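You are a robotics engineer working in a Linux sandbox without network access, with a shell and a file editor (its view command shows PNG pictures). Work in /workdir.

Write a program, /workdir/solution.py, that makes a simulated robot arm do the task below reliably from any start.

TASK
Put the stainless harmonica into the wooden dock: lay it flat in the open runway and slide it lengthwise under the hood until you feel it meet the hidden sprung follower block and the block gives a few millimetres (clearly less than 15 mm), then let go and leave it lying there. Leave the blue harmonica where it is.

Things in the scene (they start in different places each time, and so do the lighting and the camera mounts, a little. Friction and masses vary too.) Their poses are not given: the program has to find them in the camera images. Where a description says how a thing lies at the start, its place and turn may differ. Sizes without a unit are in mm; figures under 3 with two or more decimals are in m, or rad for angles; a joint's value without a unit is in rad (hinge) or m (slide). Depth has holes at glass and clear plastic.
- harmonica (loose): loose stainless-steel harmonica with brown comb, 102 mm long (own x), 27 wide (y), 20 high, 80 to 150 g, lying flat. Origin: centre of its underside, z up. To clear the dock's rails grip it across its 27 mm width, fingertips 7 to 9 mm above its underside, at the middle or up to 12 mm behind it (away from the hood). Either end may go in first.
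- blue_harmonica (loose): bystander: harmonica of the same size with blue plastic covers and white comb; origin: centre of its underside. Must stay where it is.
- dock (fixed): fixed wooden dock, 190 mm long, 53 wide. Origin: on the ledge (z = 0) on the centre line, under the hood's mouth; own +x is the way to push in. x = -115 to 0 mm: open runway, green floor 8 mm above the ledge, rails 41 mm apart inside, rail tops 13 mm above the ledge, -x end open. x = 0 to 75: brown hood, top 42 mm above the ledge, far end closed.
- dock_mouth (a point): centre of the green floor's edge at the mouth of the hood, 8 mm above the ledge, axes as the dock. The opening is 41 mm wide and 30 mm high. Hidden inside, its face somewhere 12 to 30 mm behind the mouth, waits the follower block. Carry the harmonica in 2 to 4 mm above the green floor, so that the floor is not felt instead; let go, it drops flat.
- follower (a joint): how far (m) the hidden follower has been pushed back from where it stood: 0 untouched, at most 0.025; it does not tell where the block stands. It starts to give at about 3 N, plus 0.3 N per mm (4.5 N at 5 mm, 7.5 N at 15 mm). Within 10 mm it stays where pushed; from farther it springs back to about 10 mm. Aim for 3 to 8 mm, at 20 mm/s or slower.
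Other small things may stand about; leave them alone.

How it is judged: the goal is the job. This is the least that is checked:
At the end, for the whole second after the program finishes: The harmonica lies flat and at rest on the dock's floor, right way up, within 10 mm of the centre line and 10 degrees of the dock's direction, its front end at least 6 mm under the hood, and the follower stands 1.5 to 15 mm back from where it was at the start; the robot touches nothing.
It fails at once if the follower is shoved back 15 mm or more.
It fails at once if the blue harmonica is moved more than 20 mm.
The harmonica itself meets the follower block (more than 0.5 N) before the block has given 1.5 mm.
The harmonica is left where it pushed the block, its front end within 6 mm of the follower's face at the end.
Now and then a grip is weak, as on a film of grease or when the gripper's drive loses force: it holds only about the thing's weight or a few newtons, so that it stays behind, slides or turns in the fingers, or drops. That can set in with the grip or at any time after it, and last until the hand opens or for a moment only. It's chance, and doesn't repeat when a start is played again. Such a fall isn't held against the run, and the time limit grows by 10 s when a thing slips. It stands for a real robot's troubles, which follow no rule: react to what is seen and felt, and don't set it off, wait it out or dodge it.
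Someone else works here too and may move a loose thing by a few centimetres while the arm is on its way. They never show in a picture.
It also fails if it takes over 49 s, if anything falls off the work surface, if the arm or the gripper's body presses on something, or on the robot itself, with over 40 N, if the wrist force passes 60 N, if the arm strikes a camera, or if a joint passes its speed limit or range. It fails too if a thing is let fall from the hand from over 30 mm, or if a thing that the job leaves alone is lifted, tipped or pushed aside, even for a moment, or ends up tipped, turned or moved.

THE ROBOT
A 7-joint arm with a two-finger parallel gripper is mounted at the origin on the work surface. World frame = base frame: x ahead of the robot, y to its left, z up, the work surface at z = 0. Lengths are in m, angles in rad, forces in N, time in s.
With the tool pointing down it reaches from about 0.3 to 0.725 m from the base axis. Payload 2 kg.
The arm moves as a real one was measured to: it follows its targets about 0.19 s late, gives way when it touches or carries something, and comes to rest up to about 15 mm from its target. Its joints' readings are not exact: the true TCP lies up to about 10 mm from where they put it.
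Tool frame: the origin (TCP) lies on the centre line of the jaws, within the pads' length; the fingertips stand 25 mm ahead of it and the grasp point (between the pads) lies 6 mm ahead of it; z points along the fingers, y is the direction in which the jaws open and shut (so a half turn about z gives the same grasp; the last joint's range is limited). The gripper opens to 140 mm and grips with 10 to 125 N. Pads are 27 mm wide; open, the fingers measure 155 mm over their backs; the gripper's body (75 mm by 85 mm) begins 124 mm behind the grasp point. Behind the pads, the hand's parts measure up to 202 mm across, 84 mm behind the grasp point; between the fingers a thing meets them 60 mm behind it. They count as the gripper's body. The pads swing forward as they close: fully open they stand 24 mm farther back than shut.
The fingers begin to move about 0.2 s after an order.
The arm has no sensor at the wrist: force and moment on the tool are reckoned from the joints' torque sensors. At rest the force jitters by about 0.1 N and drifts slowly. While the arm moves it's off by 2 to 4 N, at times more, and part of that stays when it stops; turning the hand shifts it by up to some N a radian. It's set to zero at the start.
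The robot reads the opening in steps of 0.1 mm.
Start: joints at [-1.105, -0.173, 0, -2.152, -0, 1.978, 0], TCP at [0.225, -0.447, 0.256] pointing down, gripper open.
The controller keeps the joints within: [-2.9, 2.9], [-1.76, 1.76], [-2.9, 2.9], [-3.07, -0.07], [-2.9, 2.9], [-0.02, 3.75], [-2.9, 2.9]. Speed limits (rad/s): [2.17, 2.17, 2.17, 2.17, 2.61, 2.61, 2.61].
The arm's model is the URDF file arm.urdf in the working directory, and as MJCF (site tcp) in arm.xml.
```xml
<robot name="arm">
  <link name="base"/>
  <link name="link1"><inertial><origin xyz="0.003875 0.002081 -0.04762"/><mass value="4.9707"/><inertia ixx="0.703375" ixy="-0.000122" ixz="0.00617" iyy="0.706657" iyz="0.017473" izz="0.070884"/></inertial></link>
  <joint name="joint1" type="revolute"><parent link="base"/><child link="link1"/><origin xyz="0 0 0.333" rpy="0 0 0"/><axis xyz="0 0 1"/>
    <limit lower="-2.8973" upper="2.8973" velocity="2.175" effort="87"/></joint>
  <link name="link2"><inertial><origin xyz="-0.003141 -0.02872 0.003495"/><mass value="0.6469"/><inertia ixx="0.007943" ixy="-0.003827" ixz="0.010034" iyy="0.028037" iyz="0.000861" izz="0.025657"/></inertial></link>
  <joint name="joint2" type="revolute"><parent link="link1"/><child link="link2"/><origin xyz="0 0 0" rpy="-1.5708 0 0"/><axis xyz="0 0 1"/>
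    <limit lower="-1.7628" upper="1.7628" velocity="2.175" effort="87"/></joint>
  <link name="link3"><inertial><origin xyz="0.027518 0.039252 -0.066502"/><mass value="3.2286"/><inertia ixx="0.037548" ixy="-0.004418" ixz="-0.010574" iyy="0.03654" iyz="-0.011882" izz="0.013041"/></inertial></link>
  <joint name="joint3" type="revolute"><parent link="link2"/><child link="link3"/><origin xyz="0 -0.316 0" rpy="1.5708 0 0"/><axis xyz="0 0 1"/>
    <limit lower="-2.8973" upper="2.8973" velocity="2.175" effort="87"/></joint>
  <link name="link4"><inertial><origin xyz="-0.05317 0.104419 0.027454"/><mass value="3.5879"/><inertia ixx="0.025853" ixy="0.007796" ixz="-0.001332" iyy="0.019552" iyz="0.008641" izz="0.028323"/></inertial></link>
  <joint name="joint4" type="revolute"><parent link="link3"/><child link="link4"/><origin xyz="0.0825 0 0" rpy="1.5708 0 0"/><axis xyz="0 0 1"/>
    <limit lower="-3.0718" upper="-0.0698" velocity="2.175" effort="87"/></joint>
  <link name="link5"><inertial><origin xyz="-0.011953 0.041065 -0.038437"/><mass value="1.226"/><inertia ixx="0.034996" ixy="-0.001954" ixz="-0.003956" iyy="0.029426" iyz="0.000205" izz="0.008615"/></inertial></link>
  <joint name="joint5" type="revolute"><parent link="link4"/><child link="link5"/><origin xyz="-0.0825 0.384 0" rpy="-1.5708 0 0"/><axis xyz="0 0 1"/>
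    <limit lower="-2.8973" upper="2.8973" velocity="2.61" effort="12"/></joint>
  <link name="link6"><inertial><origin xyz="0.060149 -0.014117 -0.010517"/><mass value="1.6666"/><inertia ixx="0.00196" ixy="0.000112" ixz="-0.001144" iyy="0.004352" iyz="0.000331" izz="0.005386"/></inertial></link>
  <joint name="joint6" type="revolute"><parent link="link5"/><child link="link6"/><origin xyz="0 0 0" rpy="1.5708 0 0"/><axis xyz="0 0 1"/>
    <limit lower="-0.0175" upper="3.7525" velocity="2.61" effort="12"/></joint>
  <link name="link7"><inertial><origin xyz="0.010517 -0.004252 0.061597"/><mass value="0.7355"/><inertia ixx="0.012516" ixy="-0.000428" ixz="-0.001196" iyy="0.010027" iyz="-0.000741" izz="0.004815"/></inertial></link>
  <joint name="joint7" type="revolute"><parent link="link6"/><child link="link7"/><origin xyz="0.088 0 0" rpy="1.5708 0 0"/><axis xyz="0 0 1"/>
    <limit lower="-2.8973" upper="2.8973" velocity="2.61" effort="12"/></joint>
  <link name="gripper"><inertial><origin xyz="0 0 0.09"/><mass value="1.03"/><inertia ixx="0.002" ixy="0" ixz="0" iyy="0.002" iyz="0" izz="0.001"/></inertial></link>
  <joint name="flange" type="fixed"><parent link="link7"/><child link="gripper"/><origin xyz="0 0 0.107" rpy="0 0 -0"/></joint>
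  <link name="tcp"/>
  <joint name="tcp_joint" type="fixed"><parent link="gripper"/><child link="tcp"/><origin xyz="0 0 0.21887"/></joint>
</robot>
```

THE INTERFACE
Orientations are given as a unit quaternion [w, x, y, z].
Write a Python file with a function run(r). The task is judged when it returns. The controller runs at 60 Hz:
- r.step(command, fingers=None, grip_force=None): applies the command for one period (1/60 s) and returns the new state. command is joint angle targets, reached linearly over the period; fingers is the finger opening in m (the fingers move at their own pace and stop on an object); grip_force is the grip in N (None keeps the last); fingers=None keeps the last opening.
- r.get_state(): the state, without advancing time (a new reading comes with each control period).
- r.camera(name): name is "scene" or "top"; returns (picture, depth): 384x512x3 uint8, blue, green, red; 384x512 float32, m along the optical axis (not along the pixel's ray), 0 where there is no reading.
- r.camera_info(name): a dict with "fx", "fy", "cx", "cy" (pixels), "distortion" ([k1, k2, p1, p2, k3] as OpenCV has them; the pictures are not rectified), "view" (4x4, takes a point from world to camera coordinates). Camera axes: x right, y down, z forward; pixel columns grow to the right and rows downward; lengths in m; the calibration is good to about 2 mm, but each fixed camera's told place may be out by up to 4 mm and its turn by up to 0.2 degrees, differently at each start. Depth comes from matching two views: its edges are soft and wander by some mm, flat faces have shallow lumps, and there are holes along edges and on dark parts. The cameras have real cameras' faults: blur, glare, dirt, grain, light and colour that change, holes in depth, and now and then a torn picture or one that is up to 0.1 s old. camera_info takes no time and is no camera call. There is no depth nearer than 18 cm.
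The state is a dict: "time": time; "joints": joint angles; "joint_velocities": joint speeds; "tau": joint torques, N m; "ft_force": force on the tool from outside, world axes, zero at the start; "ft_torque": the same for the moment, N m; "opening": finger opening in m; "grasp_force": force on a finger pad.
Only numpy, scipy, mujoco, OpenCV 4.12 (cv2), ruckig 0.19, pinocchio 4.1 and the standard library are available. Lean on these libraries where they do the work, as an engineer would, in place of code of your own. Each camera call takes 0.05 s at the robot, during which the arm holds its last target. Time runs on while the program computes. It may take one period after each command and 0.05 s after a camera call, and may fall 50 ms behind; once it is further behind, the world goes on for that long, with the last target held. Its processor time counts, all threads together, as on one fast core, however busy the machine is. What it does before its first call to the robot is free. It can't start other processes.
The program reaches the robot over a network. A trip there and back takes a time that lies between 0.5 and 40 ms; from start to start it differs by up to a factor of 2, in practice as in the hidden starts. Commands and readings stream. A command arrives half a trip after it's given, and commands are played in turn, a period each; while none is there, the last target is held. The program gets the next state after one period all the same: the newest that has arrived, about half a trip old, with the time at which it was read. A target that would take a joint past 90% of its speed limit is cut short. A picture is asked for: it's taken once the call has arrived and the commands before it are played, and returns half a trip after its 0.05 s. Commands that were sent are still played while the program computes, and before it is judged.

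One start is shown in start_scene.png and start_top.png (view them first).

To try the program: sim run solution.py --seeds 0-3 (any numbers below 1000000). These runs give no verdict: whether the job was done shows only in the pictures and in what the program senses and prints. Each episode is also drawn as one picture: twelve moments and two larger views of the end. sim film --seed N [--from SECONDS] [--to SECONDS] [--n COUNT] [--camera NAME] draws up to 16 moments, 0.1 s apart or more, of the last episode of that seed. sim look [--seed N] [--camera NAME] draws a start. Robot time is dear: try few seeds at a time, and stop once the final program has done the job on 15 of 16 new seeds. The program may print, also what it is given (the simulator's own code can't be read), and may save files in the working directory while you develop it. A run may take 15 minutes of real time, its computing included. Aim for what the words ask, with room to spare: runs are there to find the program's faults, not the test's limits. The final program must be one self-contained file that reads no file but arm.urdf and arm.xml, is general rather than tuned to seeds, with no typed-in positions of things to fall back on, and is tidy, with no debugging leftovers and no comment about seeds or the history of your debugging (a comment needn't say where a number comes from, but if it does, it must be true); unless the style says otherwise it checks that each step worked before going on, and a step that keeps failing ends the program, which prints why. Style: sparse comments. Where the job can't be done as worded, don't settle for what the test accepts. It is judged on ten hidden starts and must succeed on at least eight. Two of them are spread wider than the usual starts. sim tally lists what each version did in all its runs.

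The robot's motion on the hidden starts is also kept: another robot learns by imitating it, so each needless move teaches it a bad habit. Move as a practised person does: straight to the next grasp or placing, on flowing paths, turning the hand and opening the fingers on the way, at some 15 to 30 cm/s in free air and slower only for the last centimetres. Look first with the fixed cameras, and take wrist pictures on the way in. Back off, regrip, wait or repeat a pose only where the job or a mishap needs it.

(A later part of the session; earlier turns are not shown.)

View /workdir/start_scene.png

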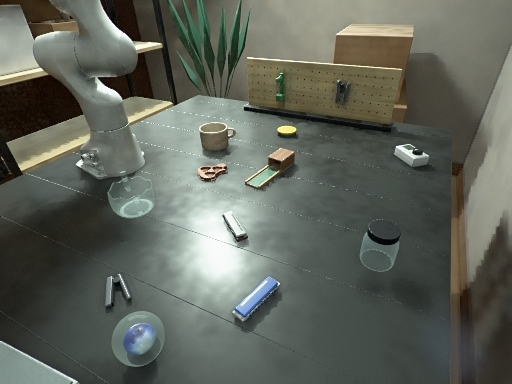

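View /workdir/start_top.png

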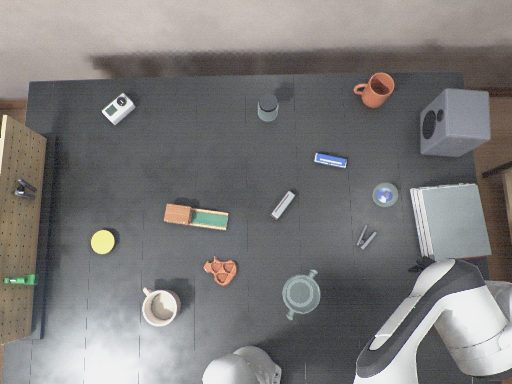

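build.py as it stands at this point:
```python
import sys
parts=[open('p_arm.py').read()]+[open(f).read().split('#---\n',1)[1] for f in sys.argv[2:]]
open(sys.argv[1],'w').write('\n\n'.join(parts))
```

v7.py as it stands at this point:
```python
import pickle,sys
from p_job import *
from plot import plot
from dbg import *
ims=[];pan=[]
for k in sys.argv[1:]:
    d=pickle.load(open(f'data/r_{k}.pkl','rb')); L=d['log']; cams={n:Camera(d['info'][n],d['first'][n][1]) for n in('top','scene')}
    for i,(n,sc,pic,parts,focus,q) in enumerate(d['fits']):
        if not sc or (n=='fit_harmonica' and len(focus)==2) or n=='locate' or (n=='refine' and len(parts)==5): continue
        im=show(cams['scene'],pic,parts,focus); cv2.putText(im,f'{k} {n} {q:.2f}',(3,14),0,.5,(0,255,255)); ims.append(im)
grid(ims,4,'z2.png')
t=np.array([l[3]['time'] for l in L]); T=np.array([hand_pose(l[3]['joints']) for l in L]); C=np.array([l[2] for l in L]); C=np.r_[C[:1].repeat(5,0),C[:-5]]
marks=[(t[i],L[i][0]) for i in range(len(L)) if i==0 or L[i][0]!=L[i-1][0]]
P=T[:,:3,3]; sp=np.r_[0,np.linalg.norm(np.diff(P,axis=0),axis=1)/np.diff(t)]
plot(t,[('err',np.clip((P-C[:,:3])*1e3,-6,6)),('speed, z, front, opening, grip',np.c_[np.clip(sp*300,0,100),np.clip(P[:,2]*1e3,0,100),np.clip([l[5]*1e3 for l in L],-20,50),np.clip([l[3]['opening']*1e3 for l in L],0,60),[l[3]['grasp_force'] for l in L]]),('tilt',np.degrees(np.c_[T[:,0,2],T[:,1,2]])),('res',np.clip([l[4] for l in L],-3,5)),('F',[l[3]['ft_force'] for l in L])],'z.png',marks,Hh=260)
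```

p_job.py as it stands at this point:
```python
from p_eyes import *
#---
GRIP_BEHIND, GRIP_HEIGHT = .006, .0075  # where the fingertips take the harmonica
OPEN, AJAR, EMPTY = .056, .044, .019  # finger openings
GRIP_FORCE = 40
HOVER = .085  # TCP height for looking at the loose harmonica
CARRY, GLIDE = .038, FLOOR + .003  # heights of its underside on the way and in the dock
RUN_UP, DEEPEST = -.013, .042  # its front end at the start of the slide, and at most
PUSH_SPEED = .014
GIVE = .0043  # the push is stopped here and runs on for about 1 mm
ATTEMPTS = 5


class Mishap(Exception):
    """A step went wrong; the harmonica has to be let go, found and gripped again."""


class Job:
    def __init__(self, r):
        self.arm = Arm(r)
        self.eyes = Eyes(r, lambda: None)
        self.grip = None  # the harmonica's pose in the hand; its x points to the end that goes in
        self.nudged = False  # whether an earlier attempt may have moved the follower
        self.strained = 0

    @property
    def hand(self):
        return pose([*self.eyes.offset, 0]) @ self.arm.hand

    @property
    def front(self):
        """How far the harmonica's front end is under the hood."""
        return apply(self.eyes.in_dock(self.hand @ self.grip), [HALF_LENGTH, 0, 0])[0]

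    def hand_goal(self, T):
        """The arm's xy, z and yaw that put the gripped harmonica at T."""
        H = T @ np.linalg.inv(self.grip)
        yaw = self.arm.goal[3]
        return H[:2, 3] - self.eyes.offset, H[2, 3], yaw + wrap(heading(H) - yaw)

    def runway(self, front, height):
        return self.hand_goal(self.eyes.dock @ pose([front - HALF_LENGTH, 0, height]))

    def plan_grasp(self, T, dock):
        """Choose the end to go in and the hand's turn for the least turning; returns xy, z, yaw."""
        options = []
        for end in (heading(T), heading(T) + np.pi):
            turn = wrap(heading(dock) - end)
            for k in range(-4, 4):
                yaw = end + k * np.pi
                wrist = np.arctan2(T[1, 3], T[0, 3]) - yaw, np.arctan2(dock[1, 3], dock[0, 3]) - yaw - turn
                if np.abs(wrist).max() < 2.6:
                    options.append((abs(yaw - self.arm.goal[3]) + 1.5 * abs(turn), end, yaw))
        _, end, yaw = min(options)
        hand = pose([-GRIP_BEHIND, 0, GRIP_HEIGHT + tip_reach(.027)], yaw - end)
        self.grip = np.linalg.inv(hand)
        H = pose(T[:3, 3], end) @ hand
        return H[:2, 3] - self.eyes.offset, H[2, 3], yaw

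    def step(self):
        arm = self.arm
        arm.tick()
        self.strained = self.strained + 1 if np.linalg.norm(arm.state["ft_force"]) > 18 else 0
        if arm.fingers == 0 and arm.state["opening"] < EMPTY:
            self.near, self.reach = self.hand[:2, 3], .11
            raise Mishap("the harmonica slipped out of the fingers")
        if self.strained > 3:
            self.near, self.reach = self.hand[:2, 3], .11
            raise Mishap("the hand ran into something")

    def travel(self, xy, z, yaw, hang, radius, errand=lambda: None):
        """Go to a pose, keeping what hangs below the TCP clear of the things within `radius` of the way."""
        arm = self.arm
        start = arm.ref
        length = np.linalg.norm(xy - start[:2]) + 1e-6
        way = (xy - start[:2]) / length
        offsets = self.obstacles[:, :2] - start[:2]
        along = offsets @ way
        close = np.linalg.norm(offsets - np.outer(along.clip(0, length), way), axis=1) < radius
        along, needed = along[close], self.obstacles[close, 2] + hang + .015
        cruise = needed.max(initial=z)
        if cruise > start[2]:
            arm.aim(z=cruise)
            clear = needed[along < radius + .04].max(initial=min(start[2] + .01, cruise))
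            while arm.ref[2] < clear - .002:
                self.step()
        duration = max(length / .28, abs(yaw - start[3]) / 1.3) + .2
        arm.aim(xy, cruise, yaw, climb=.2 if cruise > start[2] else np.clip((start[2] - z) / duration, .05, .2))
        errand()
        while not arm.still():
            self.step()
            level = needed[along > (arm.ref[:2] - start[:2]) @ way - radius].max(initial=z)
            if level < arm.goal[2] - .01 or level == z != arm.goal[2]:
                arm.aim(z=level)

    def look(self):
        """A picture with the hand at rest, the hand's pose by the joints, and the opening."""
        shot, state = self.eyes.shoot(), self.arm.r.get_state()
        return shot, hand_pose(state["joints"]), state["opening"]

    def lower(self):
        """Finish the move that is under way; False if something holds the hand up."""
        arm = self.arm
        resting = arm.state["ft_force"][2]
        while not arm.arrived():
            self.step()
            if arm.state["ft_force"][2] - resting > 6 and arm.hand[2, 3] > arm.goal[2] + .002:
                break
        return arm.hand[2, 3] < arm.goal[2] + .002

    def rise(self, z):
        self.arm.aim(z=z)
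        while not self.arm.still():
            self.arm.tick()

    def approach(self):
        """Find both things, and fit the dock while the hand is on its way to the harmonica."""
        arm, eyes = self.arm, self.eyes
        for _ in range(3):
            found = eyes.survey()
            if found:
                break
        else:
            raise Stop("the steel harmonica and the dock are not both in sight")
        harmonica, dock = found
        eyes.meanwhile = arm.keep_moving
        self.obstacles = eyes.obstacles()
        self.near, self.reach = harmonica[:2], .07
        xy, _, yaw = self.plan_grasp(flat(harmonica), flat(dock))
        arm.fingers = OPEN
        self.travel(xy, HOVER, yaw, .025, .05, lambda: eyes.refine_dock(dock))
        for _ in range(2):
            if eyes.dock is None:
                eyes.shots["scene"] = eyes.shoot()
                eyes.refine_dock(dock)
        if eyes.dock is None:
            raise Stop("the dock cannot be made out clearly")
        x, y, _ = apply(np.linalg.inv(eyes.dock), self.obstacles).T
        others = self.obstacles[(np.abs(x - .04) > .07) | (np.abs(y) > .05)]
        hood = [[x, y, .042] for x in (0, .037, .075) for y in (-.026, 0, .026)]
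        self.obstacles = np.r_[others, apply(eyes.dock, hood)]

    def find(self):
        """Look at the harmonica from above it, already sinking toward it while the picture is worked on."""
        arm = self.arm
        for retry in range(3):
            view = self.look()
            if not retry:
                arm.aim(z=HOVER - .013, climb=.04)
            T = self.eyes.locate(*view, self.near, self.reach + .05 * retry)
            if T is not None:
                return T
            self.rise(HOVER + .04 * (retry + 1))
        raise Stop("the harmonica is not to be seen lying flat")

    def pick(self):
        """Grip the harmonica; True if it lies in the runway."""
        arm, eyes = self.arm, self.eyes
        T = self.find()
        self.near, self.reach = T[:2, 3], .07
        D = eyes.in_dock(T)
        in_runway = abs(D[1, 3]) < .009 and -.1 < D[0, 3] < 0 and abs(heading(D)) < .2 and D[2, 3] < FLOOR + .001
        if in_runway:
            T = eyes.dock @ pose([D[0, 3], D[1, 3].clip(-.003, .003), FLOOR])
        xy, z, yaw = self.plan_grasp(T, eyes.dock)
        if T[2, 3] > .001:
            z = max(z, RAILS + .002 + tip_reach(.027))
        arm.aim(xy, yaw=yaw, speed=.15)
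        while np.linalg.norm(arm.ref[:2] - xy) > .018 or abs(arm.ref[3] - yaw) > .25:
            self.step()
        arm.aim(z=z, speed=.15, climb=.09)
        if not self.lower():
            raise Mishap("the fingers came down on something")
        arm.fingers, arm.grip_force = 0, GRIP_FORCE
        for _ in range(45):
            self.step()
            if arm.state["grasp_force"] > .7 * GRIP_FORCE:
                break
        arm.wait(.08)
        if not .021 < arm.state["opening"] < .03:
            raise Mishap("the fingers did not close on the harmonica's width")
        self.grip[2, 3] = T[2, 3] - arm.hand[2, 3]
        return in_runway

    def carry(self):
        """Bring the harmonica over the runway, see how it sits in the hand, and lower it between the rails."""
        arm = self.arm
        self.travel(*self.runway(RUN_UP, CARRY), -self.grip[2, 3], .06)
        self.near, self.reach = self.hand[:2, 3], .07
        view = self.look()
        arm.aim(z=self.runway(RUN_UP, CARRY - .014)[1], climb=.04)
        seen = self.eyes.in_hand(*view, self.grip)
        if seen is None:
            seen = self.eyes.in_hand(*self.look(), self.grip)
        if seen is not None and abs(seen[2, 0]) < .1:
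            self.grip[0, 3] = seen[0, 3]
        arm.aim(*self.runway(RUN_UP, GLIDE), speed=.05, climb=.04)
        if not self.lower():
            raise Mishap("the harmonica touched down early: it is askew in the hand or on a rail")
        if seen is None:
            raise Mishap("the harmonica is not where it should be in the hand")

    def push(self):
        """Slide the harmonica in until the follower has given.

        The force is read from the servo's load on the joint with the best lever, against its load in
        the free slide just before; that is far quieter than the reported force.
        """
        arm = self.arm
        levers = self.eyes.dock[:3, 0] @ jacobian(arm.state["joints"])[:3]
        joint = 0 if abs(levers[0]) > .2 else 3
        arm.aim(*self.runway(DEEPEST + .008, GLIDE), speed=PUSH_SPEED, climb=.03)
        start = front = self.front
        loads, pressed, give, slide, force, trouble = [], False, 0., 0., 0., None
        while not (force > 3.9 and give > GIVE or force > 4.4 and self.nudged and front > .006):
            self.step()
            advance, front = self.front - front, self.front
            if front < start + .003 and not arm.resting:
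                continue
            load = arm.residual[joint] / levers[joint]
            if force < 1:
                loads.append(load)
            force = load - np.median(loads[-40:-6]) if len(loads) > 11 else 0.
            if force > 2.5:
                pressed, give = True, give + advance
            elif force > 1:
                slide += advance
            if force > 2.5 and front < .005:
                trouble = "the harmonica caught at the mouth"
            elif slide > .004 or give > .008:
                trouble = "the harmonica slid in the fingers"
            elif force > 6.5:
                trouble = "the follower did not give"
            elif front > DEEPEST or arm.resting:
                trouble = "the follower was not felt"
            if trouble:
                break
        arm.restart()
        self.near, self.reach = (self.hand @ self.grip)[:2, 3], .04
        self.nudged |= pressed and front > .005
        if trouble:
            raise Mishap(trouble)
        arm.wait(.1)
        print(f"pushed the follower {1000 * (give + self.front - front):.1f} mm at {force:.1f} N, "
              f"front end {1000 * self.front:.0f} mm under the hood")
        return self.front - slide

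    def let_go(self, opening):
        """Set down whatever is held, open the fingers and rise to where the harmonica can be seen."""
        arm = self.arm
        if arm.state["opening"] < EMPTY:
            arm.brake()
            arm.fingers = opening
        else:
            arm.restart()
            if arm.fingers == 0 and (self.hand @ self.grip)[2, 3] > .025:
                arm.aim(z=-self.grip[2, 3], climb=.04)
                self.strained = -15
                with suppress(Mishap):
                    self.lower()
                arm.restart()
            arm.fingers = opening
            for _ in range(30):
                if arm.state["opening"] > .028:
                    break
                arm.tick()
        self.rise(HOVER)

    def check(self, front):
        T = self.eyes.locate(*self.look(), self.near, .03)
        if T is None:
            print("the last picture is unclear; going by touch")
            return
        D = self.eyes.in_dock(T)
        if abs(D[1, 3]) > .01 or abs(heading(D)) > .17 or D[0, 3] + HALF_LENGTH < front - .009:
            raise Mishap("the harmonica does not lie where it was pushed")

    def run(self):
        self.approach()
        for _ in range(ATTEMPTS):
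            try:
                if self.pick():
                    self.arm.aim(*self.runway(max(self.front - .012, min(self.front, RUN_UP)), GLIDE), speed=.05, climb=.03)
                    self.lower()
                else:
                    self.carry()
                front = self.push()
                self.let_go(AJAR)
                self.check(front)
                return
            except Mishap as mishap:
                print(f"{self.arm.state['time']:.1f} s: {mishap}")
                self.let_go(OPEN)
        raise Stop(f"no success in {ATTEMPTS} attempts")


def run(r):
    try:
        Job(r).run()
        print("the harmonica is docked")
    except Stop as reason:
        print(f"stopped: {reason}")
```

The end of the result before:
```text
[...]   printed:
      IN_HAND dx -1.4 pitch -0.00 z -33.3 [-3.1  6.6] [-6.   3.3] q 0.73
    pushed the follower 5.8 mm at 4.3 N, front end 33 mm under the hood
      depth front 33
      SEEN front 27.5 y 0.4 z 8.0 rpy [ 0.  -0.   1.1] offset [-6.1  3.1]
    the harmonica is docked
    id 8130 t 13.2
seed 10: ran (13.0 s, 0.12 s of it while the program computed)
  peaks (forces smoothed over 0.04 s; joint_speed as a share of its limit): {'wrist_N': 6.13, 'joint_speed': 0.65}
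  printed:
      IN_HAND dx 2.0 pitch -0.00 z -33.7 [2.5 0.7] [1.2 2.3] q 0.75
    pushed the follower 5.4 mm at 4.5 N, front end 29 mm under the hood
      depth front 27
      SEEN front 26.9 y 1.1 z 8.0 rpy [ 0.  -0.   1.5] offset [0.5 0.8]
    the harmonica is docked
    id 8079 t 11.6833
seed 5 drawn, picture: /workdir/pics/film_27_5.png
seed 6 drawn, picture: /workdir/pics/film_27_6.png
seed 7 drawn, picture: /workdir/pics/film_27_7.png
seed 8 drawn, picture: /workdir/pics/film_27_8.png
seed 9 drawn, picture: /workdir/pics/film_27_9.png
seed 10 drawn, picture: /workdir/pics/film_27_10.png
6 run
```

```bash
cd /workdir; export OMP_NUM_THREADS=1 OPENBLAS_NUM_THREADS=1
cat > p_a.py <<'E'
#---
_push=Job.push; N=[0]
def push(self):
    a=self.arm; N[0]+=1
    if N[0]<=2:
        z0=a.hand[2,3]; a.aim(z=z0-.012,climb=.005); zs=[]
        for _ in range(130): a.tick(); zs.append(a.hand[2,3])
        print(f'  FLOOR is {1e3*(z0-zs[-1]):.1f} below; believed underside at touch {1e3*(self.hand@self.grip)[2,3]:.1f}; ref {1e3*(a.ref[2]-zs[-1]):.1f}; F',a.state['ft_force'],np.round(1e3*(np.array(zs[::15])-z0),1))
        a.restart(); a.aim(z=z0,climb=.03); a.wait(.6)
    if N[0]==1: raise Mishap('forced before push')
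    f=_push(self)
    if N[0]==2: raise Mishap('forced after push')
    return f
Job.push=push
E
python build.py devA.py p_vis.py p_eyes.py p_job.py p_dev.py p_a.py; sim run devA.py --seeds 6-6;  sim run devA.py --seeds 1-2
```

```text
seed 6: ran (33.0 s, 0.08 s of it while the program computed)
  peaks (forces smoothed over 0.04 s; joint_speed as a share of its limit): {'wrist_N': 8.92, 'joint_speed': 0.52}
  printed:
      IN_HAND dx 1.6 pitch -0.00 z -33.7 [-1.9  5.7] [-5.5  7.6] q 0.78
      FLOOR is 3.6 below; believed underside at touch 6.7; ref -6.3; F [-2.0128 -2.8117  7.7315] [-0.1  0.1 -1.2 -2.8 -3.2 -3.4 -3.5 -3.6 -3.6]
    10.5 s: forced before push
      depth front -11
      SEEN front -17.6 y 1.8 z 8.0 rpy [ 0.  -0.   1.7] offset [-4.9  3.5]
      FLOOR is 1.8 below; believed underside at touch 6.9; ref -6.5; F [-2.1459 -1.7105  9.1016] [ 0.   0.2  0.2 -1.1 -1.7 -1.7 -1.7 -1.8 -1.8]
    pushed the follower 5.4 mm at 4.6 N, front end 35 mm under the hood
    20.5 s: forced after push
      depth front 33
      SEEN front 33.5 y 1.2 z 8.0 rpy [ 0.  -0.   0.1] offset [-3.9  1.9]
    25.4 s: the follower was not felt
      depth front 37
      SEEN front 34.4 y 1.4 z 8.0 rpy [ 0.  -0.   1.6] offset [-4.4  2.9]
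    pushed the follower 0.8 mm at 4.5 N, front end 35 mm under the hood
      depth front 35
      SEEN front 33.4 y 1.5 z 8.0 rpy [ 0.  -0.   1.2] offset [-4.4  2.8]
    the harmonica is docked
    id 8055 t 31.675
seed 6 drawn, picture: /workdir/pics/film_28_6.png
1 run
seed 1: ran (26.27 s, 0.07 s of it while the program computed)
  peaks (forces smoothed over 0.04 s; joint_speed as a share of its limit): {'wrist_N': 8.96, 'joint_speed': 0.68}
  printed:
      2.61 locate [0.     0.0005] q=0.47
      IN_HAND dx -0.8 pitch 0.00 z -33.5 [0.  0.5] [-1.5 -4.9] q 0.77
      FLOOR is 2.9 below; believed underside at touch 7.3; ref -6.9; F [-2.182  -0.4342  9.1027] [-0.1  0.1 -1.  -2.5 -2.5 -2.6 -2.7 -2.8 -2.8]
    9.9 s: forced before push
      depth front -9
      SEEN front -13.6 y 0.8 z 8.0 rpy [ 0.  -0.   0.6] offset [-3.1 -3.5]
      FLOOR is 0.8 below; believed underside at touch 7.3; ref -7.0; F [-2.769   1.0528  7.5351] [-0.   0.3  0.6 -0.2 -0.6 -0.6 -0.7 -0.7 -0.8]
    pushed the follower 5.5 mm at 4.3 N, front end 23 mm under the hood
    18.8 s: forced after push
      depth front 23
      SEEN front 19.6 y -0.5 z 8.0 rpy [ 0.  -0.   0.5] offset [-3.5 -3.4]
    pushed the follower 0.5 mm at 4.6 N, front end 21 mm under the hood
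      depth front 25
      SEEN front 20.3 y -0.4 z 8.0 rpy [ 0.  -0.   0.6] offset [-2.9 -4.1]
    the harmonica is docked
    id 8060 t 24.95
seed 2: ran (28.0 s, 0.07 s of it while the program computed)
  peaks (forces smoothed over 0.04 s; joint_speed as a share of its limit): {'wrist_N': 11.48, 'joint_speed': 0.56}; upsets: ['harmonica was moved 19 mm at 1.8 s']
  printed:
      IN_HAND dx 1.2 pitch -0.00 z -33.4 [-1.3  7. ] [-3.2  5.4] q 0.76
      FLOOR is 3.4 below; believed underside at touch 6.8; ref -6.4; F [-3.3872 -2.8132  9.9362] [-0.2  0.1 -1.2 -2.7 -3.  -3.2 -3.3 -3.4 -3.4]
    10.6 s: forced before push
      SEEN front -14.1 y -1.2 z 8.0 rpy [ 0.   0.  -0.9] offset [-2.7  3.6]
      FLOOR is 1.5 below; believed underside at touch 7.1; ref -6.8; F [-3.8399 -0.1078 10.3055] [ 0.1  0.  -0.  -0.9 -1.3 -1.3 -1.4 -1.4 -1.4]
    pushed the follower 5.8 mm at 4.3 N, front end 31 mm under the hood
    20.2 s: forced after push
      depth front 31
      SEEN front 29.4 y 1.1 z 8.0 rpy [ 0.  -0.   0.3] offset [-3.9  3.5]
    pushed the follower 0.7 mm at 4.5 N, front end 31 mm under the hood
      depth front 29
      SEEN front 29.2 y 0.3 z 8.0 rpy [ 0.  -0.   3.5] offset [-3.7  2.3]
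    the harmonica is docked
    id 8235 t 26.6667
seed 1 drawn, picture: /workdir/pics/film_30_1.png
seed 2 drawn, picture: /workdir/pics/film_30_2.png
2 run
```

```bash
cd /workdir; export OMP_NUM_THREADS=1 OPENBLAS_NUM_THREADS=1; python v7.py 8055
```

View /workdir/z.png

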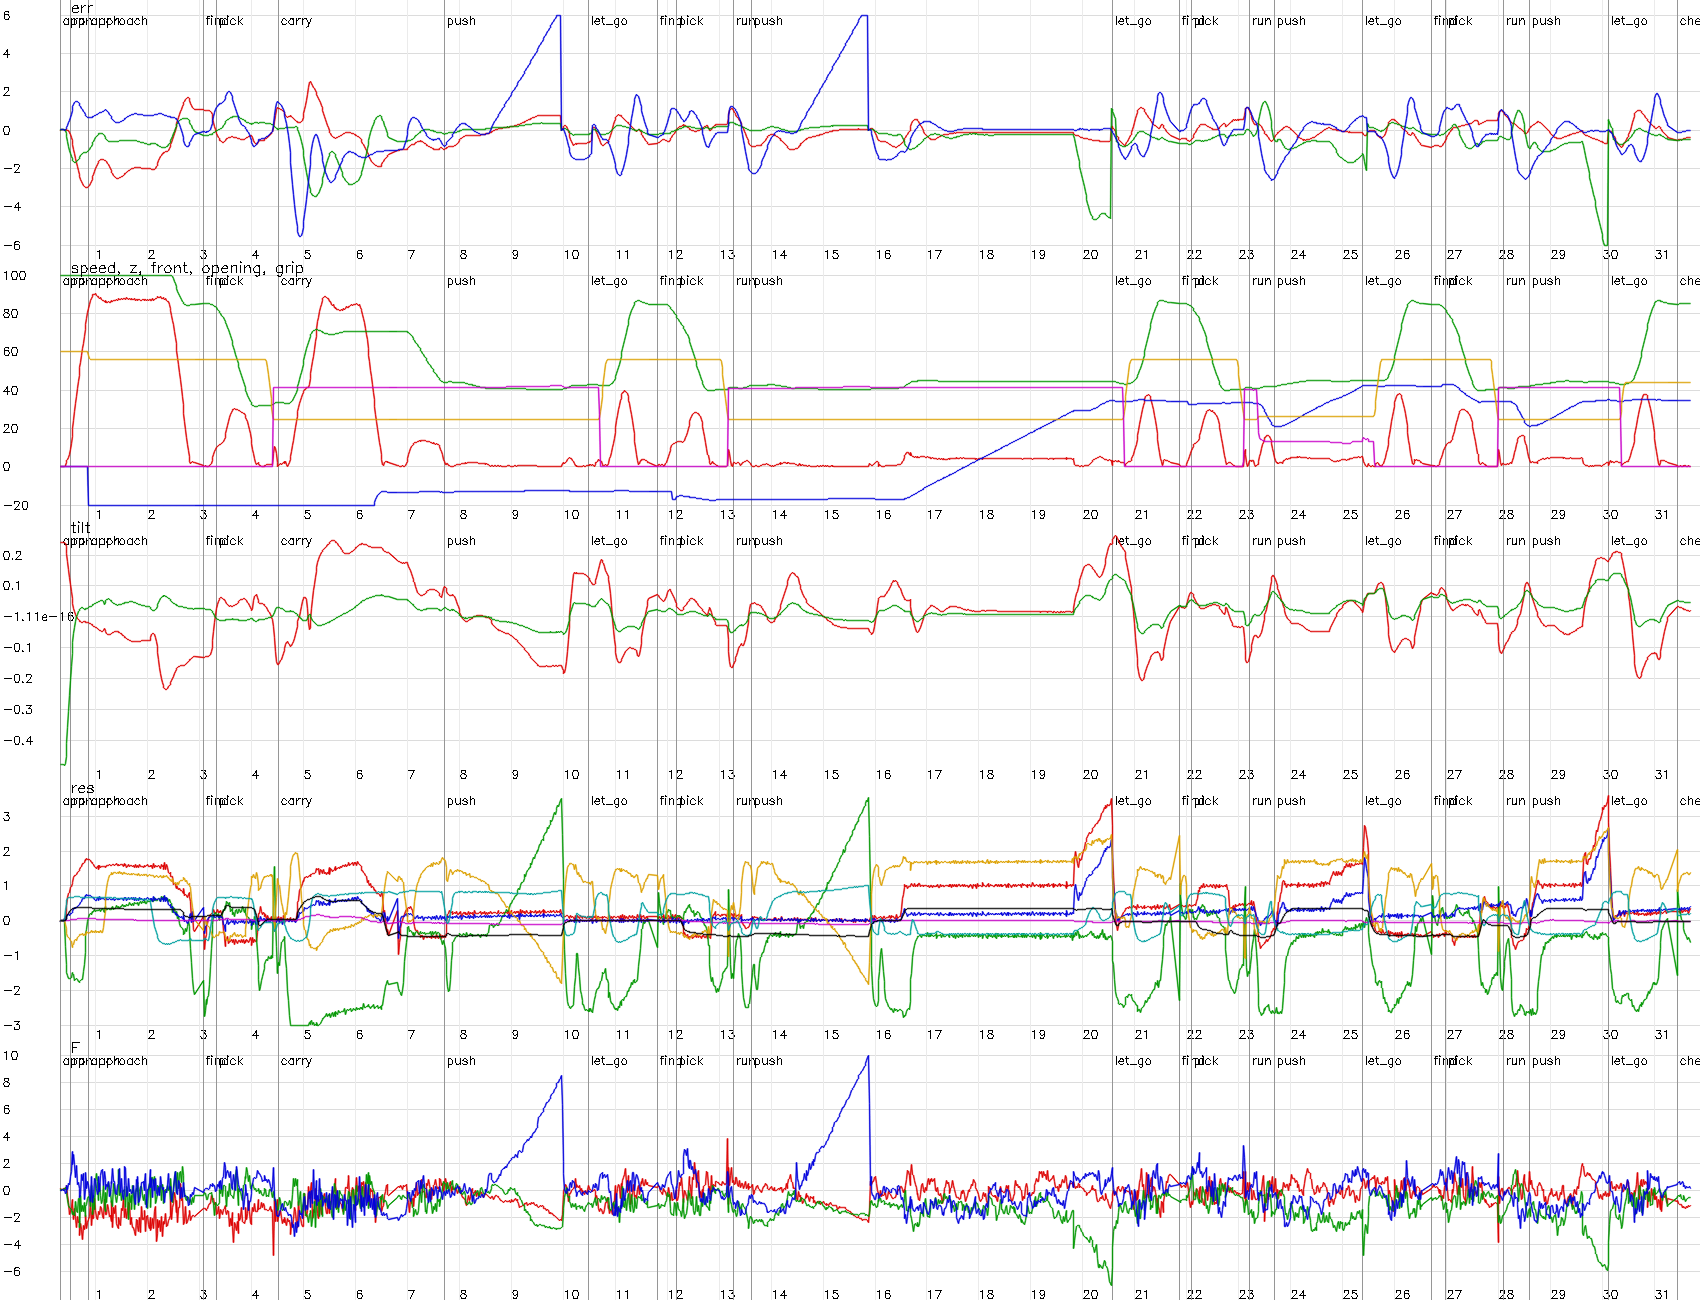

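```bash
cd /workdir; export OMP_NUM_THREADS=1 OPENBLAS_NUM_THREADS=1
python - <<'E'
s=open('p_job.py').read()
s=s.replace("            elif force > 1:\n","            elif force > 1 or self.weak:\n")
s=s.replace('''    def hand_goal(''','''    @property
    def weak(self):
        return self.arm.state["grasp_force"] < .6 * GRIP_FORCE

    def hand_goal(''')
s=s.replace('''            if arm.state["grasp_force"] > .7 * GRIP_FORCE:
''','''            if not self.weak:
''').replace('''        self.grip[2, 3] = T[2, 3]''','''        if self.weak:
            raise Mishap("the grip is weak")
        self.grip[2, 3] = T[2, 3]''').replace("-.013, .042","-.013, .041")
open('p_job.py','w').write(s)
E
cat > p_b.py <<'E'
#---
_carry=Job.carry; N=[0]
def carry(self):
    a=self.arm; N[0]+=1
    if N[0]==1:
        self.travel(*self.hand_goal(self.eyes.dock@pose([-.068,.013,CARRY])),-self.grip[2,3],.06); self.near,self.reach=self.hand[:2,3],.07; raise Mishap('forced on rail')
    if N[0]==2:
        self.travel(*self.hand_goal(self.eyes.dock@pose([-.115,-.015,CARRY],.6)),-self.grip[2,3],.06); self.near,self.reach=self.hand[:2,3],.07; raise Mishap('forced crosswise')
    _carry(self)
Job.carry=carry
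E
cat > p_c.py <<'E'
#---
_step=Job.step; N=[0]
def step(self):
    a=self.arm
    if N[0]==0 and a.fingers==0 and a.inp.current_velocity[1]>.1 and np.linalg.norm(a.ref[:2]-a.goal[:2])<.17:
        N[0]=1; a.fingers=.034
        for _ in range(19): a.tick()
        self.near,self.reach=self.hand[:2,3],.11; a.state['opening']=0.; raise Mishap('forced drop')
    _step(self)
Job.step=step
E
python build.py devB.py p_vis.py p_eyes.py p_job.py p_dev.py p_b.py; python build.py devC.py p_vis.py p_eyes.py p_job.py p_dev.py p_c.py; sim run devB.py --seeds 11-12;  sim run devC.py --seeds 13-14
```

```text
seed 11: ran (27.38 s, 0.08 s of it while the program computed)
  peaks (forces smoothed over 0.04 s; joint_speed as a share of its limit): {'wrist_N': 13.21, 'joint_speed': 0.58}
  printed:
    6.4 s: forced on rail
      SEEN front -19.9 y 11.7 z 11.0 rpy [11.5  0.1  0.5] offset [-7.   1.1]
    11.3 s: forced crosswise
      13.49 locate [-0.0105  0.0023] q=0.46
      SEEN front -66.0 y -8.8 z 8.1 rpy [-0.3 -7.2 33.2] offset [-10.5   2.3]
      IN_HAND dx 4.9 pitch -0.00 z -33.1 [-10.5   2.3] [-9.3  5.2] q 0.62
    18.5 s: the harmonica caught at the mouth
      depth front 1
      SEEN front 1.2 y -2.9 z 8.0 rpy [ 0.   0.  -0.3] offset [-7.8  1.8]
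    pushed the follower 5.8 mm at 4.3 N, front end 20 mm under the hood
      depth front 21
      SEEN front 21.0 y 0.1 z 8.0 rpy [ 0.  -0.   3.7] offset [-9.2  2.3]
    the harmonica is docked
    id 7980 t 26.0583
seed 12: ran (26.0 s, 0.08 s of it while the program computed)
  peaks (forces smoothed over 0.04 s; joint_speed as a share of its limit): {'wrist_N': 6.16, 'joint_speed': 0.56}
  printed:
    6.6 s: forced on rail
      SEEN front -18.6 y 10.4 z 11.0 rpy [11.4 -0.8 -0.3] offset [-2.4  0.1]
    11.3 s: forced crosswise
      SEEN front -68.9 y -8.2 z 7.8 rpy [ 0.3 -7.2 31.2] offset [-2.6  2.3]
      IN_HAND dx 1.9 pitch -0.00 z -32.3 [-2.6  2.3] [-4.   0.6] q 0.59
    16.9 s: the harmonica touched down early: it is askew in the hand or on a rail
      SEEN front -14.8 y -3.4 z 8.0 rpy [ 0.  -0.   0.8] offset [-4.4  1.5]
    pushed the follower 5.3 mm at 4.6 N, front end 25 mm under the hood
      depth front 25
      SEEN front 22.2 y -1.5 z 8.0 rpy [ 0.  -0.   1.6] offset [-4.2  2.5]
    the harmonica is docked
    id 8122 t 24.675
seed 11 drawn, picture: /workdir/pics/film_32_11.png
seed 12 drawn, picture: /workdir/pics/film_32_12.png
2 run
seed 13: ran (17.65 s, 0.12 s of it while the program computed)
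  peaks (forces smoothed over 0.04 s; joint_speed as a share of its limit): {'wrist_N': 5.47, 'joint_speed': 0.33}; upsets: ['harmonica was moved 32 mm at 1.7 s']
  printed:
    6.0 s: forced drop
      IN_HAND dx -1.1 pitch 0.00 z -33.4 [-7.   2.1] [-5.8  3.1] q 0.76
    pushed the follower 5.6 mm at 4.4 N, front end 22 mm under the hood
      depth front 19
      SEEN front 17.5 y -1.0 z 8.0 rpy [ 0.  -0.   2.4] offset [-6.4  1.7]
    the harmonica is docked
    id 8299 t 16.3167
seed 14: ran (17.77 s, 0.19 s of it while the program computed)
  peaks (forces smoothed over 0.04 s; joint_speed as a share of its limit): {'wrist_N': 6.41, 'joint_speed': 0.44}
  printed:
    5.5 s: forced drop
      IN_HAND dx 0.6 pitch 0.00 z -33.6 [-4.2  0.8] [-4.8 -0.1] q 0.72
    pushed the follower 5.6 mm at 4.4 N, front end 32 mm under the hood
      depth front 31
      SEEN front 24.6 y 0.3 z 8.0 rpy [ 0.  -0.   1.4] offset [-5.9 -2.3]
    the harmonica is docked
    id 8230 t 16.4417
seed 13 drawn, picture: /workdir/pics/film_34_13.png
seed 14 drawn, picture: /workdir/pics/film_34_14.png
2 run
```

```bash
cd /workdir; export OMP_NUM_THREADS=1 OPENBLAS_NUM_THREADS=1; python v7.py 8299 8230
```

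View /workdir/z2.png

View /workdir/z.png

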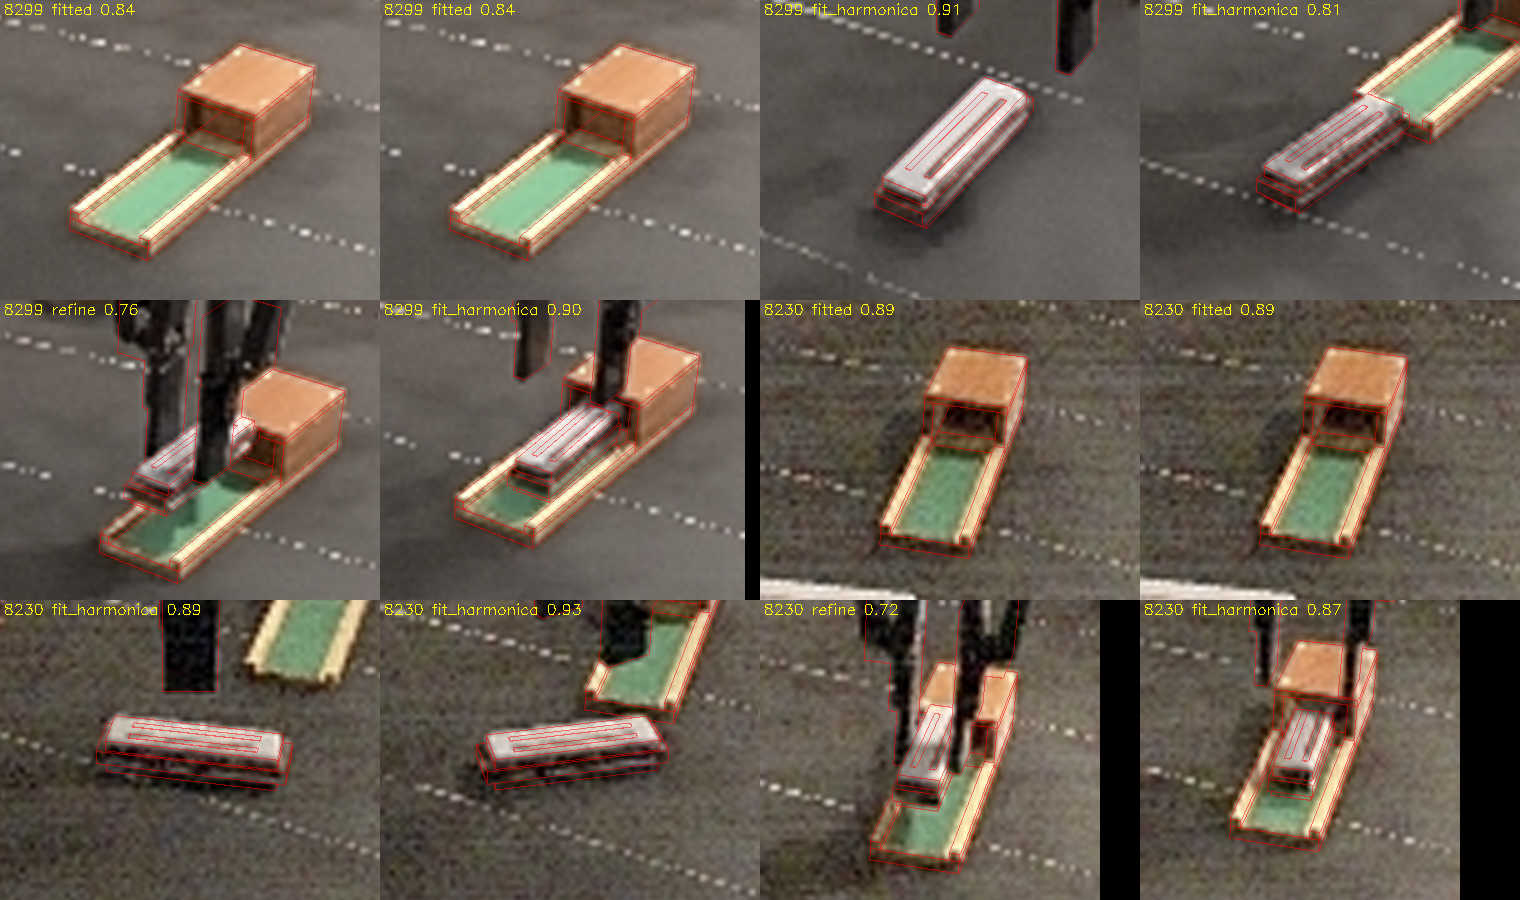

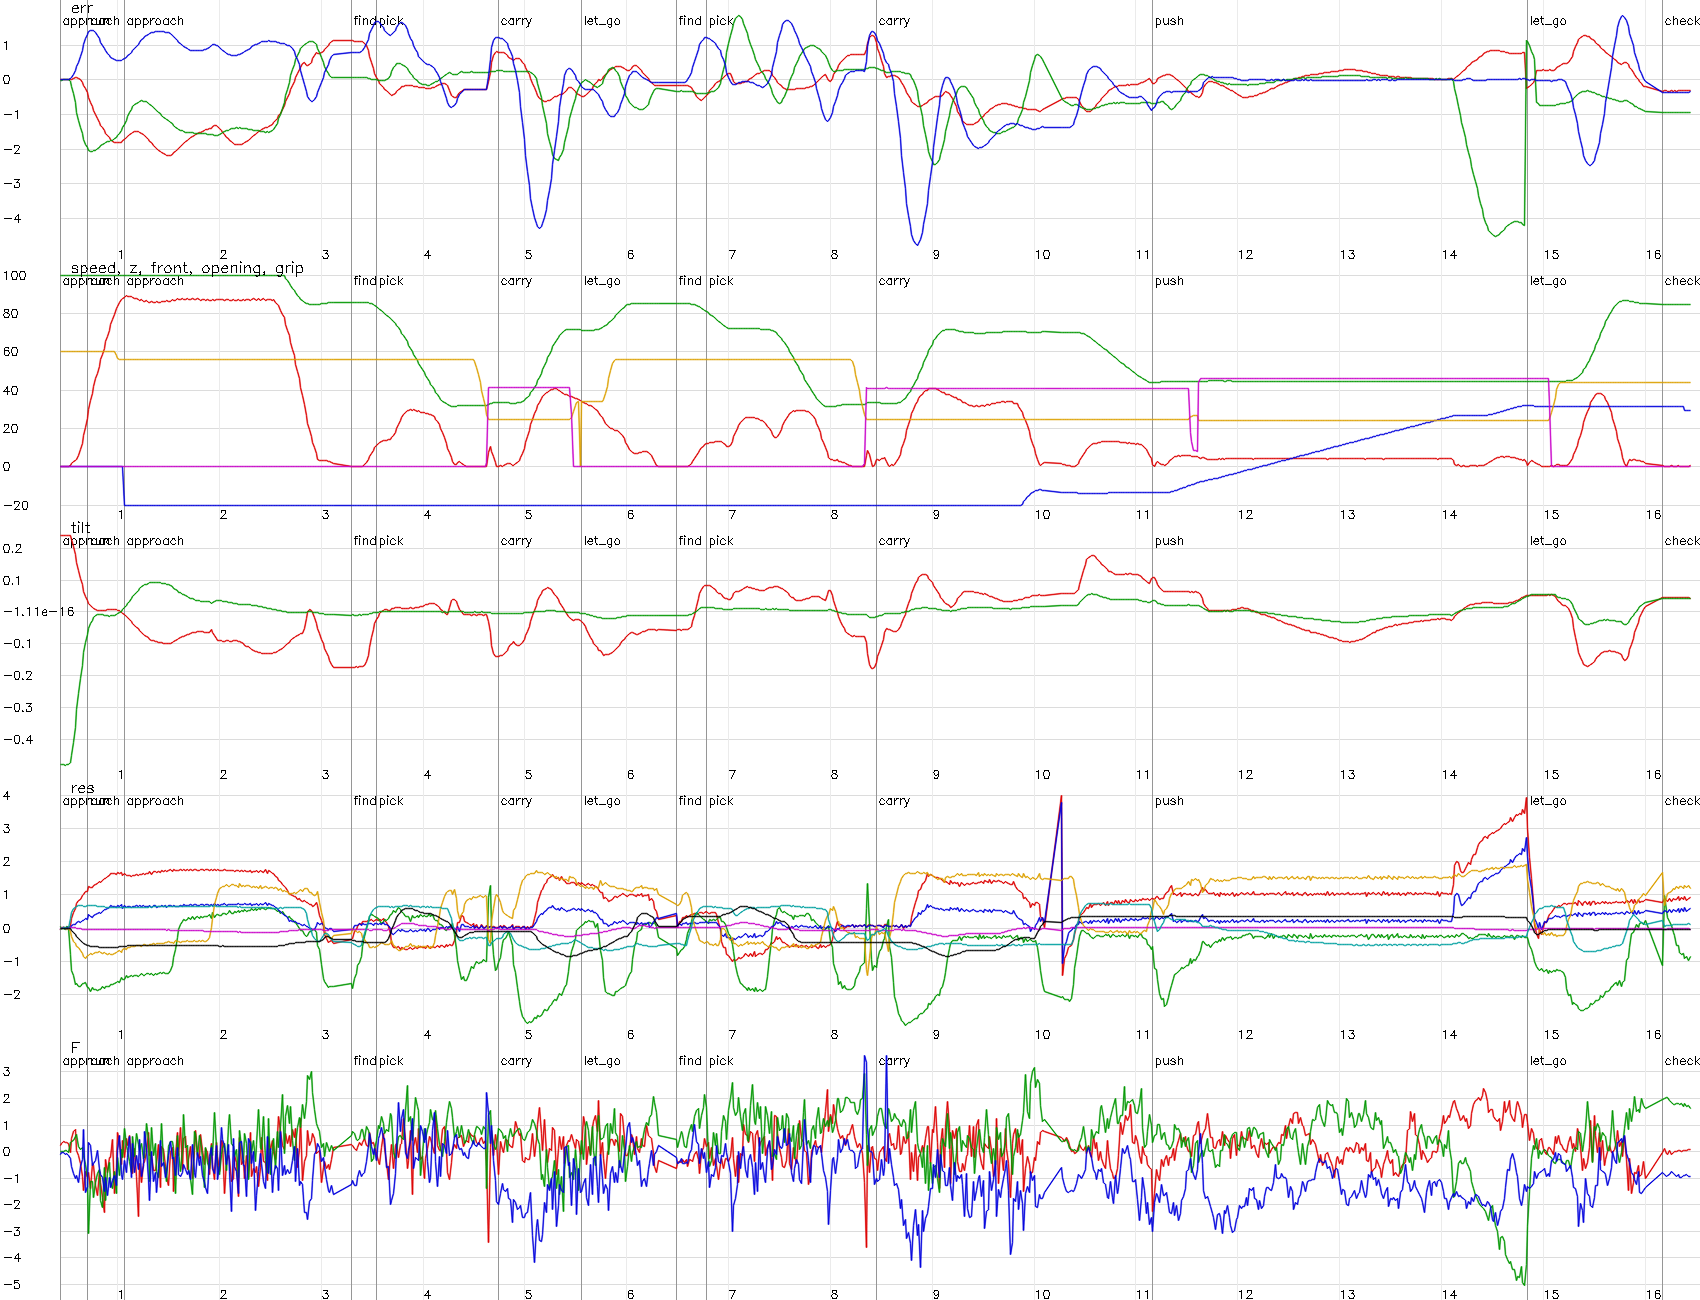

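```bash
cd /workdir; export OMP_NUM_THREADS=1 OPENBLAS_NUM_THREADS=1
cat > v9.py <<'E'
import pickle,glob,itertools
from p_job import *
for fn in glob.glob('data/r_*.pkl'):
    d=pickle.load(open(fn,'rb')); G=[list(g) for t,g in itertools.groupby(d['log'],lambda l:l[0]) if t=='push']; L=max(G,key=len)
    lev=d['dock'][:3,0]@jacobian(L[0][3]['joints'])[:3]; R=np.array([l[4] for l in L])/np.where(abs(lev)<1e-3,1,lev)
    f=R[:,0]-np.median(R[-100:-70,0]); i=len(L)-60+np.argmax(f[-60:]>1.3); e=len(L)-9
    print(fn[-8:-4],np.round([d['dock'][0,3],d['dock'][1,3],np.degrees(heading(d['dock']))],2),'lev',lev[[0,3]].round(2),'F',(R[e-3:e].mean(0)-np.median(R[i-40:i-6],0))[[0,3]].round(1),'drift',np.ptp(R[i-60:i-4],axis=0)[[0,3]].round(2))
E
python v9.py
```

```text
8017 [ 0.52  0.25 73.7 ] lev [0.44 0.33] F [4.3 2.6] drift [0.51 0.37]
8228 [ 0.57  0.11 93.15] lev [0.59 0.  ] F [3.9 0.2] drift [0.31 0.31]
8362 [  0.55   0.16 100.29] lev [ 0.57 -0.01] F [  4.  -14.7] drift [ 0.32 13.84]
8130 [ 0.63  0.19 99.48] lev [0.66 0.  ] F [ 4.  12.4] drift [ 0.26 76.7 ]
8079 [ 0.53  0.09 77.98] lev [0.5  0.14] F [4.1 3. ] drift [0.34 0.56]
8230 [  0.5    0.23 102.48] lev [0.55 0.05] F [4.1 5.9] drift [0.25 2.52]
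8060 [  0.58   0.21 105.2 ] lev [ 0.62 -0.01] F [  3.9 -30.4] drift [ 0.29 43.21]
8122 [ 0.57  0.26 79.15] lev [0.52 0.27] F [4. 3.] drift [0.53 0.29]
8191 [ 0.54  0.29 75.74] lev [0.46 0.33] F [4.2 2.8] drift [0.42 0.39]
7980 [ 0.41  0.1  73.93] lev [0.38 0.21] F [4.2 2.9] drift [0.23 0.38]
8055 [ 0.51  0.23 85.75] lev [0.5  0.21] F [4.2 2.7] drift [0.4  0.53]
8235 [4.800e-01 7.000e-02 7.576e+01] lev [0.45 0.14] F [4.  3.7] drift [0.26 0.54]
8084 [ 0.6   0.2  82.85] lev [0.58 0.18] F [4.1 3.5] drift [0.26 0.59]
7975 [ 0.59  0.22 80.99] lev [0.56 0.21] F [4.1 2.8] drift [0.41 0.55]
8299 [ 0.55  0.21 82.12] lev [0.52 0.21] F [4.1 3.1] drift [0.35 0.66]
```

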